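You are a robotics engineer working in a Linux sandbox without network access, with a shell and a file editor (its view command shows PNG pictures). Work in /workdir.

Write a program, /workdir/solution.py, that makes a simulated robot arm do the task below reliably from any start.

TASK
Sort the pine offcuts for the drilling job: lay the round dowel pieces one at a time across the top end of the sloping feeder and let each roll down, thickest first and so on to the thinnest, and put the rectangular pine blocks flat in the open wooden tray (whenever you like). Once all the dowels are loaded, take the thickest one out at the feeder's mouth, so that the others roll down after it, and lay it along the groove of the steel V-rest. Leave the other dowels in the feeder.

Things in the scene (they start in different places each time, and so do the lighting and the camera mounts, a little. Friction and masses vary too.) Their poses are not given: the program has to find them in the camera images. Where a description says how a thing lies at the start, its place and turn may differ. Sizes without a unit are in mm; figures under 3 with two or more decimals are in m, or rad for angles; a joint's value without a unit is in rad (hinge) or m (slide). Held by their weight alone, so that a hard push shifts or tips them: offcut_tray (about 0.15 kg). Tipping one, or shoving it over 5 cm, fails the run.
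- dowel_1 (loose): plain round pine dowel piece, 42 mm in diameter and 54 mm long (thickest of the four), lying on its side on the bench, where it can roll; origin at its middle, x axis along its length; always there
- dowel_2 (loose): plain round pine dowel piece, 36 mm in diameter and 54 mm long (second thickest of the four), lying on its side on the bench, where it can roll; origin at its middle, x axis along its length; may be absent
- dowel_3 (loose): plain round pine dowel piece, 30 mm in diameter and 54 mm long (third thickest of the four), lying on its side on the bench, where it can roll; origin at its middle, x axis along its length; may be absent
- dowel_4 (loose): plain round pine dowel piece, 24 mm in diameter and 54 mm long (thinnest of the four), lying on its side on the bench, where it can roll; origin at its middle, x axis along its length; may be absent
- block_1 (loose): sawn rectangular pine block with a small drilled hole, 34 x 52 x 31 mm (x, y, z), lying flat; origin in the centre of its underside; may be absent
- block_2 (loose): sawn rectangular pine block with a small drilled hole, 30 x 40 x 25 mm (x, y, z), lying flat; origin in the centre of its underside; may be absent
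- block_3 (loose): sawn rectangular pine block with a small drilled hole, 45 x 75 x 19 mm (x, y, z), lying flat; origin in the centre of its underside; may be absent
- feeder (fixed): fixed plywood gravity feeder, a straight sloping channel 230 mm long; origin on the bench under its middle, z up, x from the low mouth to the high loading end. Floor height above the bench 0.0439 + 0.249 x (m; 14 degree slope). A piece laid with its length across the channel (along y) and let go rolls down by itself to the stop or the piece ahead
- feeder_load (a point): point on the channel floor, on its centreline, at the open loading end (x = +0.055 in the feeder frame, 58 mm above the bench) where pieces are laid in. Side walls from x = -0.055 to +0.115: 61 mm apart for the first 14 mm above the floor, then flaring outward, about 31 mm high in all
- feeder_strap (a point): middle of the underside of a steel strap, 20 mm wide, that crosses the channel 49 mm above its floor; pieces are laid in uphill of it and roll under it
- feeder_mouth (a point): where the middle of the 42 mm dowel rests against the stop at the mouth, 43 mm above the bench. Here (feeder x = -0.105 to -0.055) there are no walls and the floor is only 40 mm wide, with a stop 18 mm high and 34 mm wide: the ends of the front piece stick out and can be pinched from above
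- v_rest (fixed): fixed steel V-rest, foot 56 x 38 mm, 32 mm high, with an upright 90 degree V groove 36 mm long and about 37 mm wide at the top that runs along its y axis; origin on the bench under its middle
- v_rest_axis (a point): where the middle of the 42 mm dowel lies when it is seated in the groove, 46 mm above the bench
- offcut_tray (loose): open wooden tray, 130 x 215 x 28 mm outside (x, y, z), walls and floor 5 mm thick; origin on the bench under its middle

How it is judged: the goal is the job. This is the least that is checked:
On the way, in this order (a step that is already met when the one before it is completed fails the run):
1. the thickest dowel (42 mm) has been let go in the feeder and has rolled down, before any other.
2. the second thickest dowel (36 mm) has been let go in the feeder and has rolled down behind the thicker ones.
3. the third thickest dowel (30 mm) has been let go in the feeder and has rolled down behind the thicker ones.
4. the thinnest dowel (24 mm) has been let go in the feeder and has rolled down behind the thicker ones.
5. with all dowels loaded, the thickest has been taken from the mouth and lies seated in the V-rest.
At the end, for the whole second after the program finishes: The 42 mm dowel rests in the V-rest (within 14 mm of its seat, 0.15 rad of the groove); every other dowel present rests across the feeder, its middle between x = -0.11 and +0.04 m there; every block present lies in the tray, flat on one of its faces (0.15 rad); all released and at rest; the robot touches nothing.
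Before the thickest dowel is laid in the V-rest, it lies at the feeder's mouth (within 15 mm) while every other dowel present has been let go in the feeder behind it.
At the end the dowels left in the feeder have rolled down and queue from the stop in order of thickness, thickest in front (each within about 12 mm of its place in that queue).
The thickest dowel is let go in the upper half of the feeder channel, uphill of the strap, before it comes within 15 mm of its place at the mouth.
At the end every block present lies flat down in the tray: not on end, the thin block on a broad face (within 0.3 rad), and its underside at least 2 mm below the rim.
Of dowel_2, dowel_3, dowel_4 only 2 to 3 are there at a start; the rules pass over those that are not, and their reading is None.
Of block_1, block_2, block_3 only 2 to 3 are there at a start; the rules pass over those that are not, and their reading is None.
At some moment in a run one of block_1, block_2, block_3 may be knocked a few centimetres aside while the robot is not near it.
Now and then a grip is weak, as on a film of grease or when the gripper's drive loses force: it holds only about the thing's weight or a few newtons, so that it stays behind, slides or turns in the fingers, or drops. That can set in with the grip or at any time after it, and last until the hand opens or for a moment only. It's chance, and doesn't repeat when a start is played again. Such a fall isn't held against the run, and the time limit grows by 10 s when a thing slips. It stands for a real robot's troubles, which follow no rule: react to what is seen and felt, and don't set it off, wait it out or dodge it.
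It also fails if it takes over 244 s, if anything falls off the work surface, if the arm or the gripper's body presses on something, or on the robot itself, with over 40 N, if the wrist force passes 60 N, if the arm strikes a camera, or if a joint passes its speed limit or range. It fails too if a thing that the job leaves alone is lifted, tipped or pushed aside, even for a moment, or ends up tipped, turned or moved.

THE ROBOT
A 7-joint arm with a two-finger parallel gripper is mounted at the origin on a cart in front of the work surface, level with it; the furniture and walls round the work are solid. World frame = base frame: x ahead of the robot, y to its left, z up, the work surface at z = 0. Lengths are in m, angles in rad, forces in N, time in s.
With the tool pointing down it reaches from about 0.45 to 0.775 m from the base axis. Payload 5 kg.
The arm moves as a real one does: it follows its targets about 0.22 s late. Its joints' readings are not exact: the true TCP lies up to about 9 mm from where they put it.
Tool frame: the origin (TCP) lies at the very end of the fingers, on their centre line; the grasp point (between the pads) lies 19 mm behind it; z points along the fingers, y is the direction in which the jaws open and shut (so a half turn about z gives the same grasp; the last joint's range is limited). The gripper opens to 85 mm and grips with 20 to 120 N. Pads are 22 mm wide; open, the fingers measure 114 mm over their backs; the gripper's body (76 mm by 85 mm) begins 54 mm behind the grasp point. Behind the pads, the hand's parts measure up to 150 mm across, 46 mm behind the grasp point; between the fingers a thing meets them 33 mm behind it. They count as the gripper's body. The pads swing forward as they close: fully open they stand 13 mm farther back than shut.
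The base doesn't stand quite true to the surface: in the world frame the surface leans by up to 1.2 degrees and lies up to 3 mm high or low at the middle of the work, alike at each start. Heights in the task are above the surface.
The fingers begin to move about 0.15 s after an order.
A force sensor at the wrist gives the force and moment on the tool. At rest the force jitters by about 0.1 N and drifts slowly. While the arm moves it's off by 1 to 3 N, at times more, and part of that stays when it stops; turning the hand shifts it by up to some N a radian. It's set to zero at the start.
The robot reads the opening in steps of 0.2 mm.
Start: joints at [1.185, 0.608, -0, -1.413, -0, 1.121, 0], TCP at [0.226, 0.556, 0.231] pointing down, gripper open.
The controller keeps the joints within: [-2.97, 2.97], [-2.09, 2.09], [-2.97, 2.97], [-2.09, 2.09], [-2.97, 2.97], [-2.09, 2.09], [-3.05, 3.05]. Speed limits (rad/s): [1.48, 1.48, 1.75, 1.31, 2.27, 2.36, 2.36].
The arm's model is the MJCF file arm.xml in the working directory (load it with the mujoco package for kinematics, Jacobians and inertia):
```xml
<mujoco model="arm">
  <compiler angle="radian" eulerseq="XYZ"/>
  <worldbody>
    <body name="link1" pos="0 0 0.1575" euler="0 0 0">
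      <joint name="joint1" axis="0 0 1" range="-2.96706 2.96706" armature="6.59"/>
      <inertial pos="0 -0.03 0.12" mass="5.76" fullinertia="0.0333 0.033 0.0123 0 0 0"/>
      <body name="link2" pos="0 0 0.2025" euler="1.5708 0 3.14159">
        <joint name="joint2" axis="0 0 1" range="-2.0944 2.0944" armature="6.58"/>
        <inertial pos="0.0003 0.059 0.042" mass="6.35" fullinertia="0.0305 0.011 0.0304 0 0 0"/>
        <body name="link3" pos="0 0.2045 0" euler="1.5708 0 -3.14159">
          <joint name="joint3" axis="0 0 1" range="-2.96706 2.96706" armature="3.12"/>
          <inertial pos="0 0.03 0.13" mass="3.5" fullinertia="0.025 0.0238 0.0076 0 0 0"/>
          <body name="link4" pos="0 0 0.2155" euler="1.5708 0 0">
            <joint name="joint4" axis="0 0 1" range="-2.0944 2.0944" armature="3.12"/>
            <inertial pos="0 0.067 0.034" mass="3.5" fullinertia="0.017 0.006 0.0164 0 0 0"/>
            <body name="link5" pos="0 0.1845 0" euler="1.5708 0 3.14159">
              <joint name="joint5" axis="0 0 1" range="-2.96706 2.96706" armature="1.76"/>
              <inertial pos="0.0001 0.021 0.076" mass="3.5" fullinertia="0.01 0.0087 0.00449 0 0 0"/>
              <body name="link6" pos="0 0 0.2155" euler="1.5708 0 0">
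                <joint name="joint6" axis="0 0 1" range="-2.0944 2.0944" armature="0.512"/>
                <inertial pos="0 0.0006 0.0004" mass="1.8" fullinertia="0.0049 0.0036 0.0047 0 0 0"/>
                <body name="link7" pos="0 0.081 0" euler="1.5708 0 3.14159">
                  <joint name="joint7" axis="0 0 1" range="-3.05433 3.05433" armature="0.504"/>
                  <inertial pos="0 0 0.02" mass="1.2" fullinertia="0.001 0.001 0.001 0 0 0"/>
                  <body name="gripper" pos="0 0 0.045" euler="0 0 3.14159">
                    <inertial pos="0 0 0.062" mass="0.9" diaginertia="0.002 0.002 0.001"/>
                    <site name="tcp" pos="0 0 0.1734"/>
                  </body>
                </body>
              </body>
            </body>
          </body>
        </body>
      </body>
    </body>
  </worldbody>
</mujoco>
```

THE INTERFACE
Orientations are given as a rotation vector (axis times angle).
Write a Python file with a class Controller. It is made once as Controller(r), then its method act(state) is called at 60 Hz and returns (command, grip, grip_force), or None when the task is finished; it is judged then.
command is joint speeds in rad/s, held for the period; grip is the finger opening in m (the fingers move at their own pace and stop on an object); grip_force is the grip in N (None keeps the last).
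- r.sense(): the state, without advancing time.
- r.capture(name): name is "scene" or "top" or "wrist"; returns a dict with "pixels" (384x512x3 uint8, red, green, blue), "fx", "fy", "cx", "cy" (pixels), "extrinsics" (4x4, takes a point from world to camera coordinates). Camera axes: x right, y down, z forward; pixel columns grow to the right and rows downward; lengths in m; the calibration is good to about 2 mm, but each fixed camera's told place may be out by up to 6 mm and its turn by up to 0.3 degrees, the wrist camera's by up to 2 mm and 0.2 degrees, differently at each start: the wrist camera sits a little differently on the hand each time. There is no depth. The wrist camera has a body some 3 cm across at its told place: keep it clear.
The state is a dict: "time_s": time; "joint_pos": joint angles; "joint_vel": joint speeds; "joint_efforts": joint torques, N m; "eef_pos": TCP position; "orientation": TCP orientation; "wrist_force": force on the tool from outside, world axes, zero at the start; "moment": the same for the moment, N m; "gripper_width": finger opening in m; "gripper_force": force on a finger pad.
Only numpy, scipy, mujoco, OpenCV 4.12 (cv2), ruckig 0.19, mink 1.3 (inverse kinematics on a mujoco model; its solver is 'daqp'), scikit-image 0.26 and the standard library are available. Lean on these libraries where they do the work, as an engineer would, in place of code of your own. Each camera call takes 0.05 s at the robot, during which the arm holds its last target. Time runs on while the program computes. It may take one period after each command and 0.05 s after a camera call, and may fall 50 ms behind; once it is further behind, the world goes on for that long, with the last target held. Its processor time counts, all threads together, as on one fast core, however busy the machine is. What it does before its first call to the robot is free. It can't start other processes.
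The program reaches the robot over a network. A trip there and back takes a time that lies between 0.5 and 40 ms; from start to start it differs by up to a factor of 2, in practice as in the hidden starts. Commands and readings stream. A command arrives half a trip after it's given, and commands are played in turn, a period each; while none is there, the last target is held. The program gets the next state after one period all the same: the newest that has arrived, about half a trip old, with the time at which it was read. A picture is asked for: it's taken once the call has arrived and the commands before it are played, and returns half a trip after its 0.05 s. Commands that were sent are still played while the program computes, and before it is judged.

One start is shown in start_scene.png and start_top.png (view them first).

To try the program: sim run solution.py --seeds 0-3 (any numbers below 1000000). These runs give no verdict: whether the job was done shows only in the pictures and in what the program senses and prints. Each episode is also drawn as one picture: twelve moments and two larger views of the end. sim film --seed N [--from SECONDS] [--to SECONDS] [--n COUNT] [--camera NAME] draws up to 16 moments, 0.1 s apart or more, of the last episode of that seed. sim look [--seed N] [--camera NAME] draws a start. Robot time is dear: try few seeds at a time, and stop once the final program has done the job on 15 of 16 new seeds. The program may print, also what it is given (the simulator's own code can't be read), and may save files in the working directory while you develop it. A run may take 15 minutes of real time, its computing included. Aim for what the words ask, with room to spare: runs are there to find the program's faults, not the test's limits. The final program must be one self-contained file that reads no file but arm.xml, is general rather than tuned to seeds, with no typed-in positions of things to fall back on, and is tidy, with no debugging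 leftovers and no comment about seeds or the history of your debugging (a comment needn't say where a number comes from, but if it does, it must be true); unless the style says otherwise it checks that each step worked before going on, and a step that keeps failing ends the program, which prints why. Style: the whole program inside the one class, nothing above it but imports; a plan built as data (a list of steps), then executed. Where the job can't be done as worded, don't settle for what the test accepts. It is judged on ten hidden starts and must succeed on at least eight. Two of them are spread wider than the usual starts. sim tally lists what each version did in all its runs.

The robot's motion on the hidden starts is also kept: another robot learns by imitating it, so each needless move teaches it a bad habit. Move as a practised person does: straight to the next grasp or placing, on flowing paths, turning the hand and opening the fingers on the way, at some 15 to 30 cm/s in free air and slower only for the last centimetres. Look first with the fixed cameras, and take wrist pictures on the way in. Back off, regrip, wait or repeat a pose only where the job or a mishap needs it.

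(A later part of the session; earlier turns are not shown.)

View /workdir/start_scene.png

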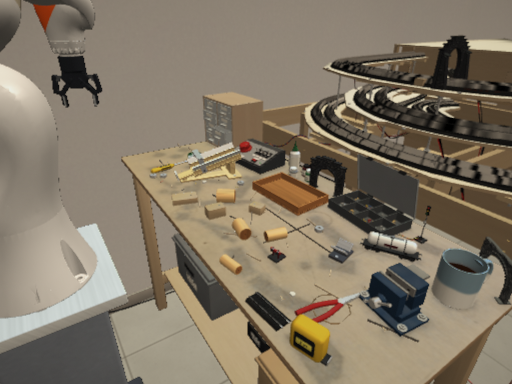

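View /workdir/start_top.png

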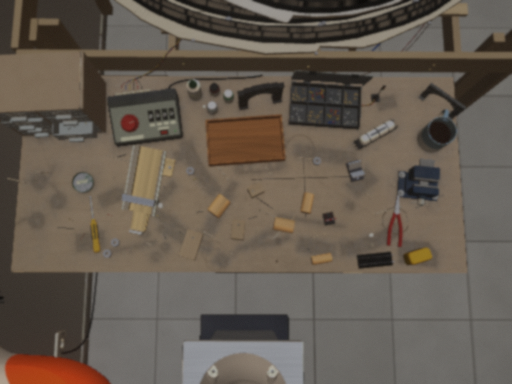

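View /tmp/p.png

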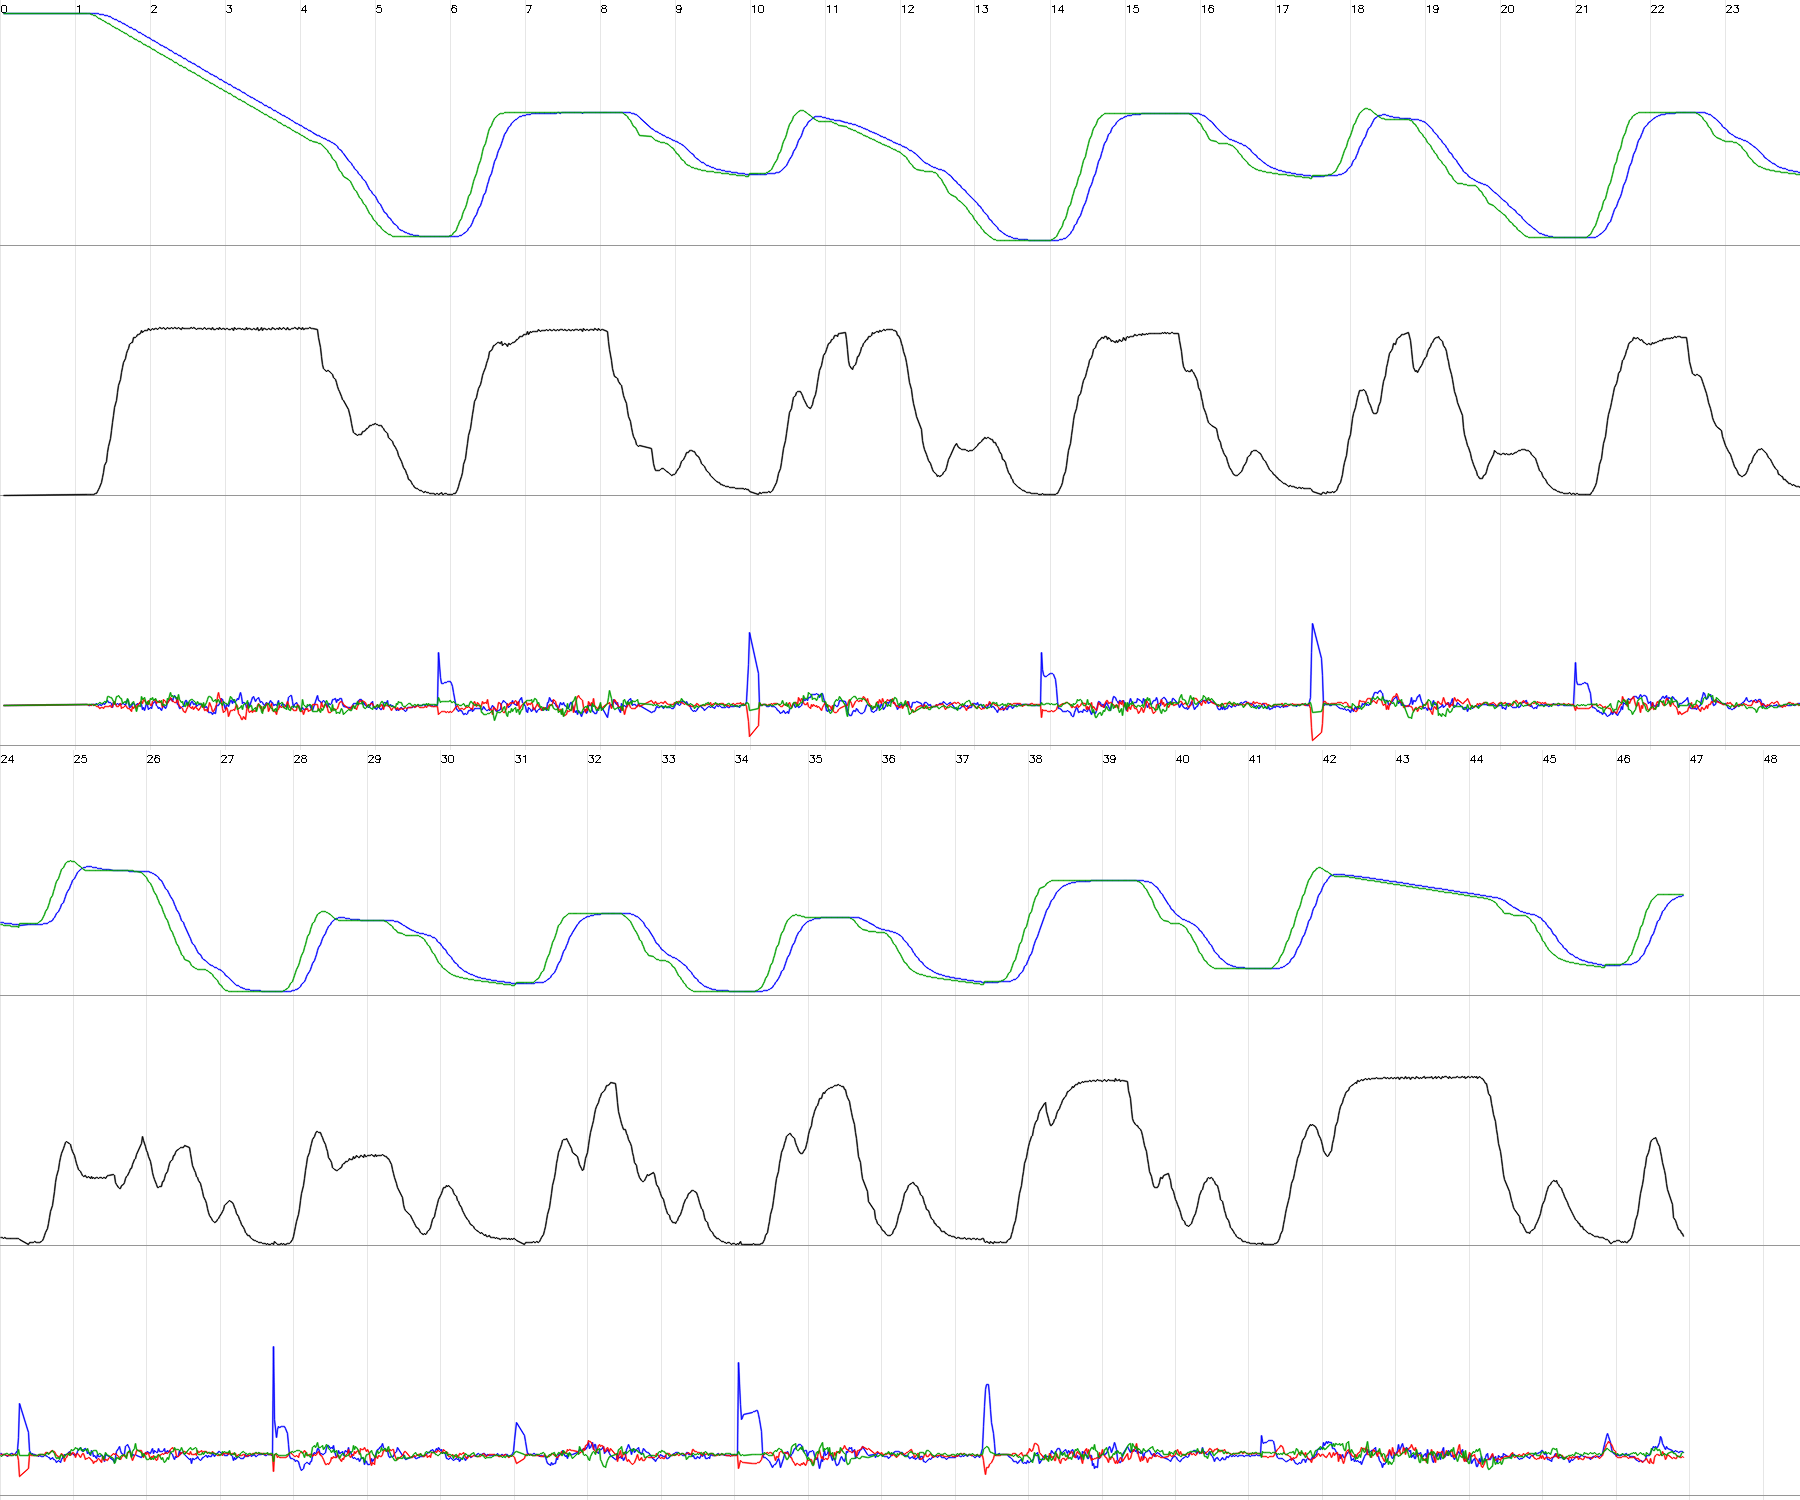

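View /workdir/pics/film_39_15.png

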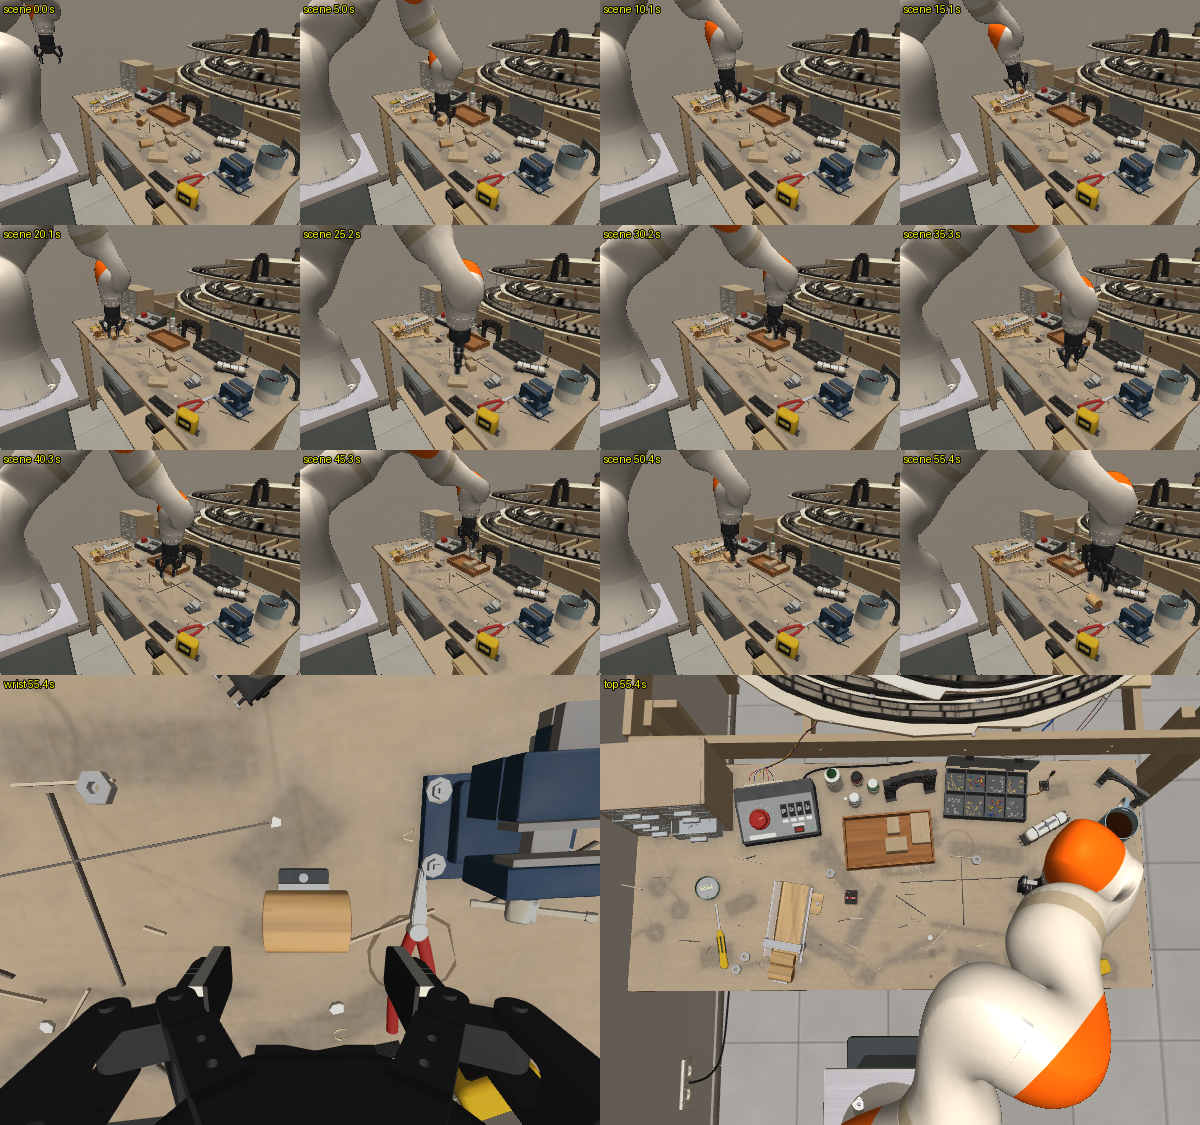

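```bash
cd /workdir && python -m pyflakes solution.py 2>&1 | head; python - <<'E'
import ast,re
s=open('solution.py').read();t=ast.parse(s);print([type(n).__name__ for n in t.body],len(s.splitlines()))
c=t.body[-1]
for f in c.body:
    if isinstance(f,ast.FunctionDef):
        if len(re.findall(r'\.'+f.name+r'\b',s))==0: print('unused',f.name)
        st={n.id for n in ast.walk(f) if isinstance(n,ast.Name) and isinstance(n.ctx,ast.Store)}|{a.arg for a in f.args.args}
        ld={n.id for n in ast.walk(f) if isinstance(n,ast.Name) and isinstance(n.ctx,ast.Load)}
        if st-ld-{'_'}: print(f.name,st-ld)
for n in set(re.findall(r'\b[A-Z_]{3,}\b',s))|set(re.findall(r'self\.(\w+)',s)):
    if len(re.findall(r'\b'+n+r'\b',s))<2: print('once',n)
E
sed -n 75,460p solution.py
```

```text
['Import', 'Import', 'Import', 'ImportFrom', 'ImportFrom', 'Import', 'Import', 'Import', 'Import', 'Import', 'ImportFrom', 'ImportFrom', 'ImportFrom', 'ImportFrom', 'ClassDef'] 1599
unused __init__
unused act
level_axes {'self'}
unproject {'self'}
level_sigma {'self'}
tints {'self'}
once RETR_LIST
once MORPH_CLOSE
once CHAIN_APPROX_SIMPLE
once WARP_INVERSE_MAP
once BORDER_REPLICATE
once INTER_AREA
        self.bench_height, self.wrist_bench, self.dowel_tint = 0.0, None, None
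        self.resumed = time.process_time()
        self.job = self.run()

    def act(self, state):
        self.state, self.resumed = state, time.process_time()
        self.forces.append(state["wrist_force"])
        if next(self.job, "finished") == "finished":
            return None
        return self.joint_speeds(), self.grip, self.GRIP_FORCE

    # ---------------------------------------------------------------- the plan

    @staticmethod
    def step(action, piece=None):
        return SimpleNamespace(action=action, piece=piece, done=False, failures=0)

    def make_plan(self):
        """Dowels by thickness, then the blocks from large to small, then the V-rest."""
        blocks = sorted(self.blocks, key=lambda b: -b.radius)
        return ([self.step(self.load, dowel) for dowel in self.dowels]
                + [self.step(self.stow, block) for block in blocks]
                + [self.step(self.seat, self.dowels[0]), self.step(self.inspect)])

    def run(self):
        """Survey, plan, and work on the first open step until none is left."""
        try:
            yield from self.survey()
        except RuntimeError as mishap:
            print(f"Stopped: {mishap}")
            return
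        self.plan = self.make_plan()
        while step := next((s for s in self.plan if not s.done), None):
            try:
                for _ in step.action(step.piece):
                    yield
                    yield from self.supervise()
                step.done = True
            except RuntimeError as mishap:
                step = next(s for s in self.plan if not s.done)
                step.failures += 1
                print(f"{self.state['time_s']:.1f} s, {step.action.__name__}: {mishap}")
                if step.failures >= self.ATTEMPTS:
                    print("Stopped: this step keeps failing")
                    break
                self.brake()
        else:
            print("Done")
        yield from self.until(lambda: not self.moving())

    def supervise(self):
        """Watch the grip, and check the last placing once it is due, while the hand moves on."""
        slack = 0.005 if self.state["gripper_force"] > 0.1 else 0.0015
        if self.held is not None and self.state["gripper_width"] < self.held_width - slack:
            piece = self.let_go(0.008)
            piece.lost = True
            raise RuntimeError(f"the {piece.name} slipped out")
        if self.check and self.state["time_s"] >= self.check.due:
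            check, self.check = self.check, None
            if not (yield from check.test(check.piece)):
                check.piece.lost, check.step.done = True, False
                raise RuntimeError(f"the {check.piece.name} is not in its place")

    def check_later(self, test, piece, delay):
        step = next(s for s in self.plan if not s.done)
        self.check = SimpleNamespace(test=test, piece=piece, step=step, due=self.state["time_s"] + delay)

    def load(self, dowel):
        """Lay a dowel across the top end of the feeder and let it roll down."""
        self.queue = [d for d in self.queue if d is not dowel]
        if dowel.lost:
            yield from self.relocate(dowel)
        if self.held is not None or not self.is_at(dowel, self.queue_pose(dowel), 0.012):
            yield from self.fetch(dowel, by_ends=False, next_yaw=self.heading(self.feeder.T) + np.pi / 2)
            yield from self.put(self.feeder, self.hand_at_feeder, opening=0.012)
            self.check_later(self.rolled_down, dowel, 0.75)
        self.line_up(self.queue + [dowel])

    def stow(self, block):
        """Lay a block flat in the tray."""
        if block.lost:
            yield from self.relocate(block)
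        if block not in self.things:
            print(f"What looked like the {block.name} from afar is none")
        elif self.held is not None or not self.is_stowed(block):
            yield from self.fetch(block)
            views = [self.look("scene"), self.look("top")] if self.stowed() else []
            self.lift()
            yield from self.follow_stowed(views)
            slot = yield from self.free_slot()
            yield from self.put(self.tray, lambda: self.hand_to_lay(self.tray.T @ slot), opening=0.008)
            self.check_later(self.lies_in_tray, block, 0.3)

    def seat(self, dowel):
        """Take the thickest dowel from the feeder's mouth and lay it in the V-rest."""
        behind = self.dowels[1:]
        if dowel.lost:
            yield from self.relocate(dowel)
            self.line_up(self.dowels if self.is_at(dowel, self.queue_pose(dowel), 0.012) else behind)
        if self.held is not None or not self.is_at(dowel, self.seat_pose(), 0.008):
            yield from self.fetch(dowel, by_ends=True)
            if dowel in self.queue:
                self.aim(self.frame(0.045 * self.channel()[:3, 2]) @ self.commanded(), 0.2)
                yield from self.until(lambda: self.remaining() < 0.025)
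                self.line_up(behind)
            yield from self.put(self.rest, lambda: self.hand_to_lay(self.seat_pose()), opening=0.018)
            self.check_later(self.lies_in_rest, dowel, 0.4)

    def inspect(self, _):
        """See that the queue has moved up and that no block was overlooked."""
        yield from self.until(lambda: self.check is None and not self.moving())
        views = [self.look("scene"), self.look("top")]
        yield from self.follow_stowed(views)
        for step in self.plan:
            if step.piece in self.stowed() and not self.still_stowed(step.piece, views):
                step.piece.lost, step.done = True, False
                raise RuntimeError(f"the {step.piece.name} has left its place")
        known = len(self.blocks)
        yield from self.find_blocks(views)
        if len(self.blocks) > known:
            self.plan[-1:-1] = [self.step(self.stow, block) for block in self.blocks[known:]]
            raise RuntimeError("a block is still on the bench")
        front = self.queue[0]
        score, _ = yield from self.search(front, [front.T], self.grid(0.018, 0.003), views[1:],
                                          self.level_sigma(front.T, 0.005, 0, 0.05))
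        if score < 0.3:
            raise RuntimeError(f"the {front.name} is not at the feeder's mouth")

    # ---------------------------------------------------------------- where things belong

    def channel(self):
        return self.feeder.T @ self.feeder.channel

    def channel_pose(self, dowel, along):
        """Pose of a dowel that lies across the channel this far up the slope."""
        centre = self.apply(self.channel(), np.array([along, 0, dowel.size[1] / 2]))
        return self.frame(centre, (0, 0, self.heading(self.feeder.T) + np.pi / 2))

    def queue_pose(self, dowel):
        """Where a dowel comes to rest behind the thicker ones in the feeder."""
        radii = np.array([d.size[1] / 2 for d in self.queue if d.size[1] > dowel.size[1]] + [dowel.size[1] / 2])
        return self.channel_pose(dowel, self.STOP_AT + radii[0] + 2 * np.sqrt(radii[1:] * radii[:-1]).sum())

    def line_up(self, dowels):
        self.queue = dowels
        for dowel in dowels:
            dowel.T = self.queue_pose(dowel)

    def seat_pose(self):
        return self.rest.T @ self.frame((0, 0, self.SEAT_HEIGHT), (0, 0, np.pi / 2))

    @staticmethod
    def is_at(dowel, T, tolerance):
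        return np.linalg.norm(dowel.T[:3, 3] - T[:3, 3]) < tolerance and abs(dowel.T[:3, 0] @ T[:3, 0]) > 0.98

    @staticmethod
    def lies_well(piece, T):
        """A dowel is on its side; a block is on neither an end nor a thin edge."""
        if piece.kind == "dowel":
            return abs(T[2, 0]) < 0.7
        return piece.size[np.abs(T[2, :3]).argmax()] < 0.036

    def is_stowed(self, block):
        underside = block.T[2, 3] - self.rest_height(block, block.T) - self.tray.T[2, 3]
        return (all(self.in_tray(p) for p in self.apply(block.T, self.corners(block.size / 2 - 0.003)))
                and self.lies_well(block, block.T) and np.abs(block.T[2, :3]).max() > 0.99
                and underside < self.TRAY_WALL + 0.01)

    def stowed(self):
        return [b for b in self.others(None) if b.kind == "block" and self.in_tray(b.T[:3, 3])]

    def loose_blocks(self):
        return [b for b in self.others(None) if b.kind == "block" and not self.in_tray(b.T[:3, 3])]

    def rolled_down(self, dowel):
        """Its place in the queue, if in sight, is filled, and it is not stuck further up."""
        view = self.look("wrist")
        alike = self.dowel_coloured(dowel, dowel.T, view)
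        score, T = yield from self.find_in_channel(dowel, view, 0.45)
        stuck = score > 0.66 and np.linalg.norm((T - dowel.T)[:3, 3]) > 0.02
        return not stuck and (len(alike) < 8 or alike.mean() > 0.25)

    def lies_in_tray(self, block):
        found = yield from self.sight(block, self.look("wrist"), 0.008, lean=0.05)
        return found and self.is_stowed(block)

    def lies_in_rest(self, dowel):
        found = yield from self.sight(dowel, self.look("wrist"), 0.008, lean=0.05)
        return found and self.is_at(dowel, self.seat_pose(), 0.01)

    # ---------------------------------------------------------------- keeping track with the wrist camera

    def sight(self, thing, view, reach, lean=0.0):
        """Correct a thing's pose from a wrist picture. Returns whether it was seen."""
        if thing.radius < 0.1:
            poses, shifts = self.turns(thing.T, 0.1, 0.1), self.grid(reach, 0.002)
            sigma, tries = self.level_sigma(thing.T, 0.01, 0.004, 0.1, lean), 1
        else:
            # A partial view of the tray leaves its distance open: keep it near the bench's level.
            level = self.bench_height + 0.002 if thing is self.tray else thing.T[2, 3]
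            spread = 0.003 if thing.sighted or thing is self.tray else 0.005
            ray = thing.T[:3, 3] - view.eye
            poses = [self.frame((level + rise - thing.T[2, 3]) * ray / ray[2]) @ T for rise in (0, -spread, spread)
                     for T in self.turns(thing.T, 0 if thing.sighted else 0.02, 0.02)]
            shifts = self.grid(reach, 0.002, thing.T[:3, :2].T)
            sigma, tries = self.level_sigma(thing.T, 0.002, 0.001, 0.1, 0.005), 2
        score, T = yield from self.search(thing, poses, shifts, [view], sigma, tries, toll=5)
        error = (T - thing.T)[:3, 3]
        if score < (0.5 if thing.kind == "dowel" else 0.42):
            return False
        if not thing.sighted and thing in (self.feeder, self.rest):
            self.shift_survey(error)
        if thing is self.feeder:
            for dowel in self.queue:
                dowel.T = T @ np.linalg.inv(thing.T) @ dowel.T
        thing.T, thing.sighted = T, True
        return True

    def shift_survey(self, error):
        """What the fixed cameras got wrong about one thing, they got wrong about the others."""
        for thing in self.things:
            if not thing.sighted:
                thing.T = self.frame(error) @ thing.T
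        self.room_corner = self.room_corner + error[:2]
        self.bench_height += error[2]
        self.camera_shift = {name: shift + error for name, shift in self.camera_shift.items()}

    def confirm_size(self, piece, view, reach):
        """First close look at a piece: take another, unclaimed size if that fits clearly better."""
        if piece.kind == "dowel":
            models = [self.dowel_model(d) for d in self.DOWEL_DIAMETERS if abs(d - piece.size[1]) < 0.007]
        else:
            models = [self.block_model(size) for size in self.BLOCK_SIZES]
        taken = [t.name for t in self.things]
        found = []
        for model in [piece] + [m for m in models if m.name not in taken]:
            T = self.frame((0, 0, (model.size[2] - piece.size[2]) / 2)) @ piece.T
            screens = [self.screens(piece, T, view)]
            score, T = yield from self.search(model, self.turns(T, 0.2, 0.1), self.grid(reach, 0.002), [view],
                                              self.level_sigma(T, 0.01, 0.003, 0.1), screens=screens)
            found.append((score + 0.08 * (model is piece), T, model))
            if score > 0.7:
                break
        score, T, model = max(found, key=lambda f: f[0])
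        if score > 0.62:
            if piece.kind == "dowel" and model is piece:
                self.shift_survey((T - piece.T)[:3, 3])
            vars(piece).update(vars(model), T=T, sighted=True)

    def sight_piece(self, piece, view, reach):
        """As sight, but a piece that has been moved a few centimetres is found as well."""
        if np.linalg.norm(piece.T[:2, 3] - self.feeder.T[:2, 3]) < 0.16:
            yield from self.sight(self.feeder, view, 0.008 if self.feeder.sighted else 0.02)
        if not piece.sighted:
            yield from self.confirm_size(piece, view, reach)
        if (yield from self.sight(piece, view, min(reach, 0.01))):
            if piece.kind == "dowel" and len(tints := self.body_tints(piece, piece.T, view)) > 4:
                self.dowel_tint = np.median(tints, axis=0)
            return True
        score, T = yield from self.find_lost(piece, [view])
        if score > 0.62:
            piece.T, piece.sighted = T, True
        return score > 0.62

    def sight_held(self, view):
        """Measure how the held piece sits between the fingers; it may have slid or turned."""
        T = view.hand @ self.in_hand
        axes = np.abs(self.in_hand[1, :3]) > 0.7
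        sigma = np.concatenate([np.where(axes, 0.002, 0.004), np.where(axes, 0.1, 0.01)])
        sideways = np.linspace(-0.003, 0.003, 9)[:, None] * view.hand[:3, 1]
        shifts = (sideways[:, None] + self.grid(0.002, 0.001, view.hand[:3, [0, 2]].T)).reshape(-1, 3)
        score, fitted = yield from self.search(self.held, [T], shifts, [view], sigma)
        T = self.frame(((fitted - T)[:3, 3] @ view.hand[:3, 1]) * view.hand[:3, 1]) @ T
        if score < 0.6:
            poses = [T @ self.frame(rotvec=self.in_hand[1, :3] * angle) for angle in np.linspace(-0.9, 0.9, 19)]
            shifts = self.grid(0.015, 0.0015, view.hand[:3, [0, 2]].T) + 0.008 * view.hand[:3, 2]
            again = yield from self.search(self.held, poses, shifts, [view], sigma, tries=3)
            if again[0] > score + 0.08:
                score, fitted = again
        if score > 0.45:
            self.in_hand = np.linalg.inv(view.hand) @ fitted
            self.pad_centre = self.in_hand[1, 3]

    def body_tints(self, dowel, T, view):
        """Red over green and red over blue where a dowel at T would show its side."""
        sight = view.eye - T[:3, 3]
        across = np.cross(T[:3, 0], sight)
        points = T[:3, 3] + self.grid(1, 0.5, (0.02 * T[:3, 0], 0.3 * dowel.size[1] * across / np.linalg.norm(across)))
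        points += 0.4 * dowel.size[1] * sight / np.linalg.norm(sight)
        uv = self.project(view, points)[None]
        seen = (self.sample(view.clear, uv)[0] > 0.99) & ~self.hidden(points, view.eye, self.screens(dowel, T, view))
        colours = np.log(self.sample(view.pixels, uv)[0, seen] + 8.0)
        return colours[:, :1] - colours[:, 1:]

    def dowel_coloured(self, dowel, T, view):
        return (np.abs(self.body_tints(dowel, T, view) - self.dowel_tint) < (0.05, 0.12)).all(1)

    def appraised(self, piece, view, score, T):
        """A match for a dowel counts for more, or less, by whether it has the dowels' colour."""
        if piece.kind == "dowel" and view.name == "wrist" and self.dowel_tint is not None:
            alike = self.dowel_coloured(piece, T, view)
            score += 0.3 * (alike.sum() / (len(alike) + 1) - 0.6)
        return score, T

    def find_in_channel(self, dowel, view, skew):
        """Score and pose of a dowel in its place in the queue or, askew by up to this angle, further up."""
        T = self.queue_pose(dowel)
        slope, across, normal = self.channel()[:3, :3].T
        top = (self.channel_pose(dowel, 0.1) - T)[:3, 3] @ slope
        shifts = self.grid(0.01, 0.002, (slope, max(0.5, skew / 1.5) * across))
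        found = yield from self.search(dowel, [T], shifts, [view], self.level_sigma(T, 0.005, 0.001, 0.1))
        found = [self.appraised(dowel, view, *found)]
        sigma = self.level_sigma(T, 0.005, 0.003 * skew, 0.1, 0.1 * skew)
        for along in np.arange(0.02, top, 0.02) if found[0][0] < 0.58 else ():
            poses = [self.frame(T[:3, 3] + along * slope + 0.003 * abs(np.sin(2 * angle)) * normal, angle * normal)
                     @ self.frame(rotvec=(0, 0, self.heading(T))) for angle in np.arange(-skew, skew + 0.01, 0.15)]
            found.append(self.appraised(dowel, view, *(yield from self.search(dowel, poses, shifts, [view], sigma))))
        return max(found, key=lambda f: f[0])

    def find_lost(self, piece, views):
        """The best match for a piece that may have gone anywhere and have any side up."""
        best = 0.0, piece.T
        solids = self.solids_of(self.others(piece))

        def consider(search, handicap=0.0):
            nonlocal best
            score, T = self.appraised(piece, views[-1], *(yield from search))
            core = self.apply(T, np.vstack([np.diag(piece.size), -np.diag(piece.size)]) / 4)
            if score - handicap > best[0] and self.distance(core, solids).min() > 0:
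                best = score - handicap, T

        hints = [(p, 0.024) for view in views for p in self.spots(view, piece.kind, 3, True)]
        hints.sort(key=lambda hint: np.linalg.norm(hint[0] - piece.T[:3, 3]))
        hints.insert(min(len(hints), 1), (piece.T[:3, 3], 0.06))
        if piece.kind == "dowel" and self.near_feeder(piece):
            best = yield from self.find_in_channel(piece, views[-1], 1.5)
        tumbled = [(0, np.pi / 2, 0)] + [(np.pi / 2, 0, 0)] * (piece.kind == "block")
        for stances, (point, reach) in itertools.product(([(0, 0, 0)], tumbled), hints):
            if best[0] > 0.72:
                return best
            yield from consider(self.find_near(piece, point, views, reach, stances))
        if piece.kind == "dowel":
            if self.queue:
                T = self.frame(0.028 * self.channel()[:3, 2]) @ self.channel_pose(piece, -0.05)
                shifts = self.grid(0.05, 0.002, self.channel()[:3, ::2].T * [[1], [0.2]])
                yield from consider(self.search(piece, self.turns(T, 0.3, 0.1), shifts, views,
                                                self.level_sigma(T, 0.005, 0.003, 0.1, 0.1), tries=2), 0.1)
            T = self.seat_pose()
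            yield from consider(self.search(piece, [T], self.grid(0.012, 0.002), views,
                                            self.level_sigma(T, 0.005, 0.002, 0.1, 0.05)))
        leaning = [(0, 0.3, 0), (0, 0.6, 0)] + [(0.3, 0, 0), (0.6, 0, 0)] * (piece.kind == "block")
        for point in (best[1][:3, 3], hints[0][0]):
            if best[0] < 0.72 and self.distance(point[None], solids)[0] < piece.radius:
                yield from consider(self.find_near(piece, point, views, 0.018, leaning, lean=0.15), 0.05)
        return best

    def near_feeder(self, piece):
        return self.distance(piece.T[None, :3, 3], self.solids_of([self.feeder]))[0] < 0.09

    def pale(self, view, points, solids):
        """Of points inside the tray: which are in sight, and which of those show pine, not tray."""
        uv = self.project(view, points)[None]
        seen = (self.sample(view.clear, uv)[0] > 0.99) & ~self.hidden(points, view.eye, solids)
        red, _, blue = np.log((self.sample(view.pixels, uv)[0] + 8.0) / (view.bench + 8)).T
        return seen, seen & (red - blue < 0.3) & (red > -0.7)

    def still_stowed(self, block, views):
        face = self.grid(0.008, 0.004) + block.T[:3, 3] + (0, 0, self.rest_height(block, block.T))
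        seen, pale = np.sum([self.pale(view, face, view.screens) for view in views], axis=(0, 2))
        return pale >= 0.5 * seen

    def follow_stowed(self, views):
        """Pine where the tray should be bare means that a stowed block was knocked: find it anew."""
        x, y = np.meshgrid(np.linspace(-0.051, 0.051, 18), np.linspace(-0.093, 0.093, 32))
        points = self.apply(self.tray.T, np.stack([x.ravel(), y.ravel(), np.full(x.size, 0.02)], 1))
        for view in views if self.stowed() else ():
            margin = 0.004 if view.name == "wrist" else 0.008
            known = [solid for b in self.stowed() for solid in self.placed(b.T, b.solids, margin)]
            if self.held is not None:
                known += self.placed(view.hand @ self.in_hand, self.held.solids, margin)
            beyond = view.eye + (points - view.eye) * (view.eye[2] - self.tray.T[2, 3]) / (view.eye[2] - points[:, 2:])
            stray = self.pale(view, points, view.screens)[1] & ~self.hidden(beyond, view.eye, known)
            if stray.sum() >= 8:
                found = []
                for block in self.stowed():
                    moved = 0.15 * (not self.still_stowed(block, views))
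```

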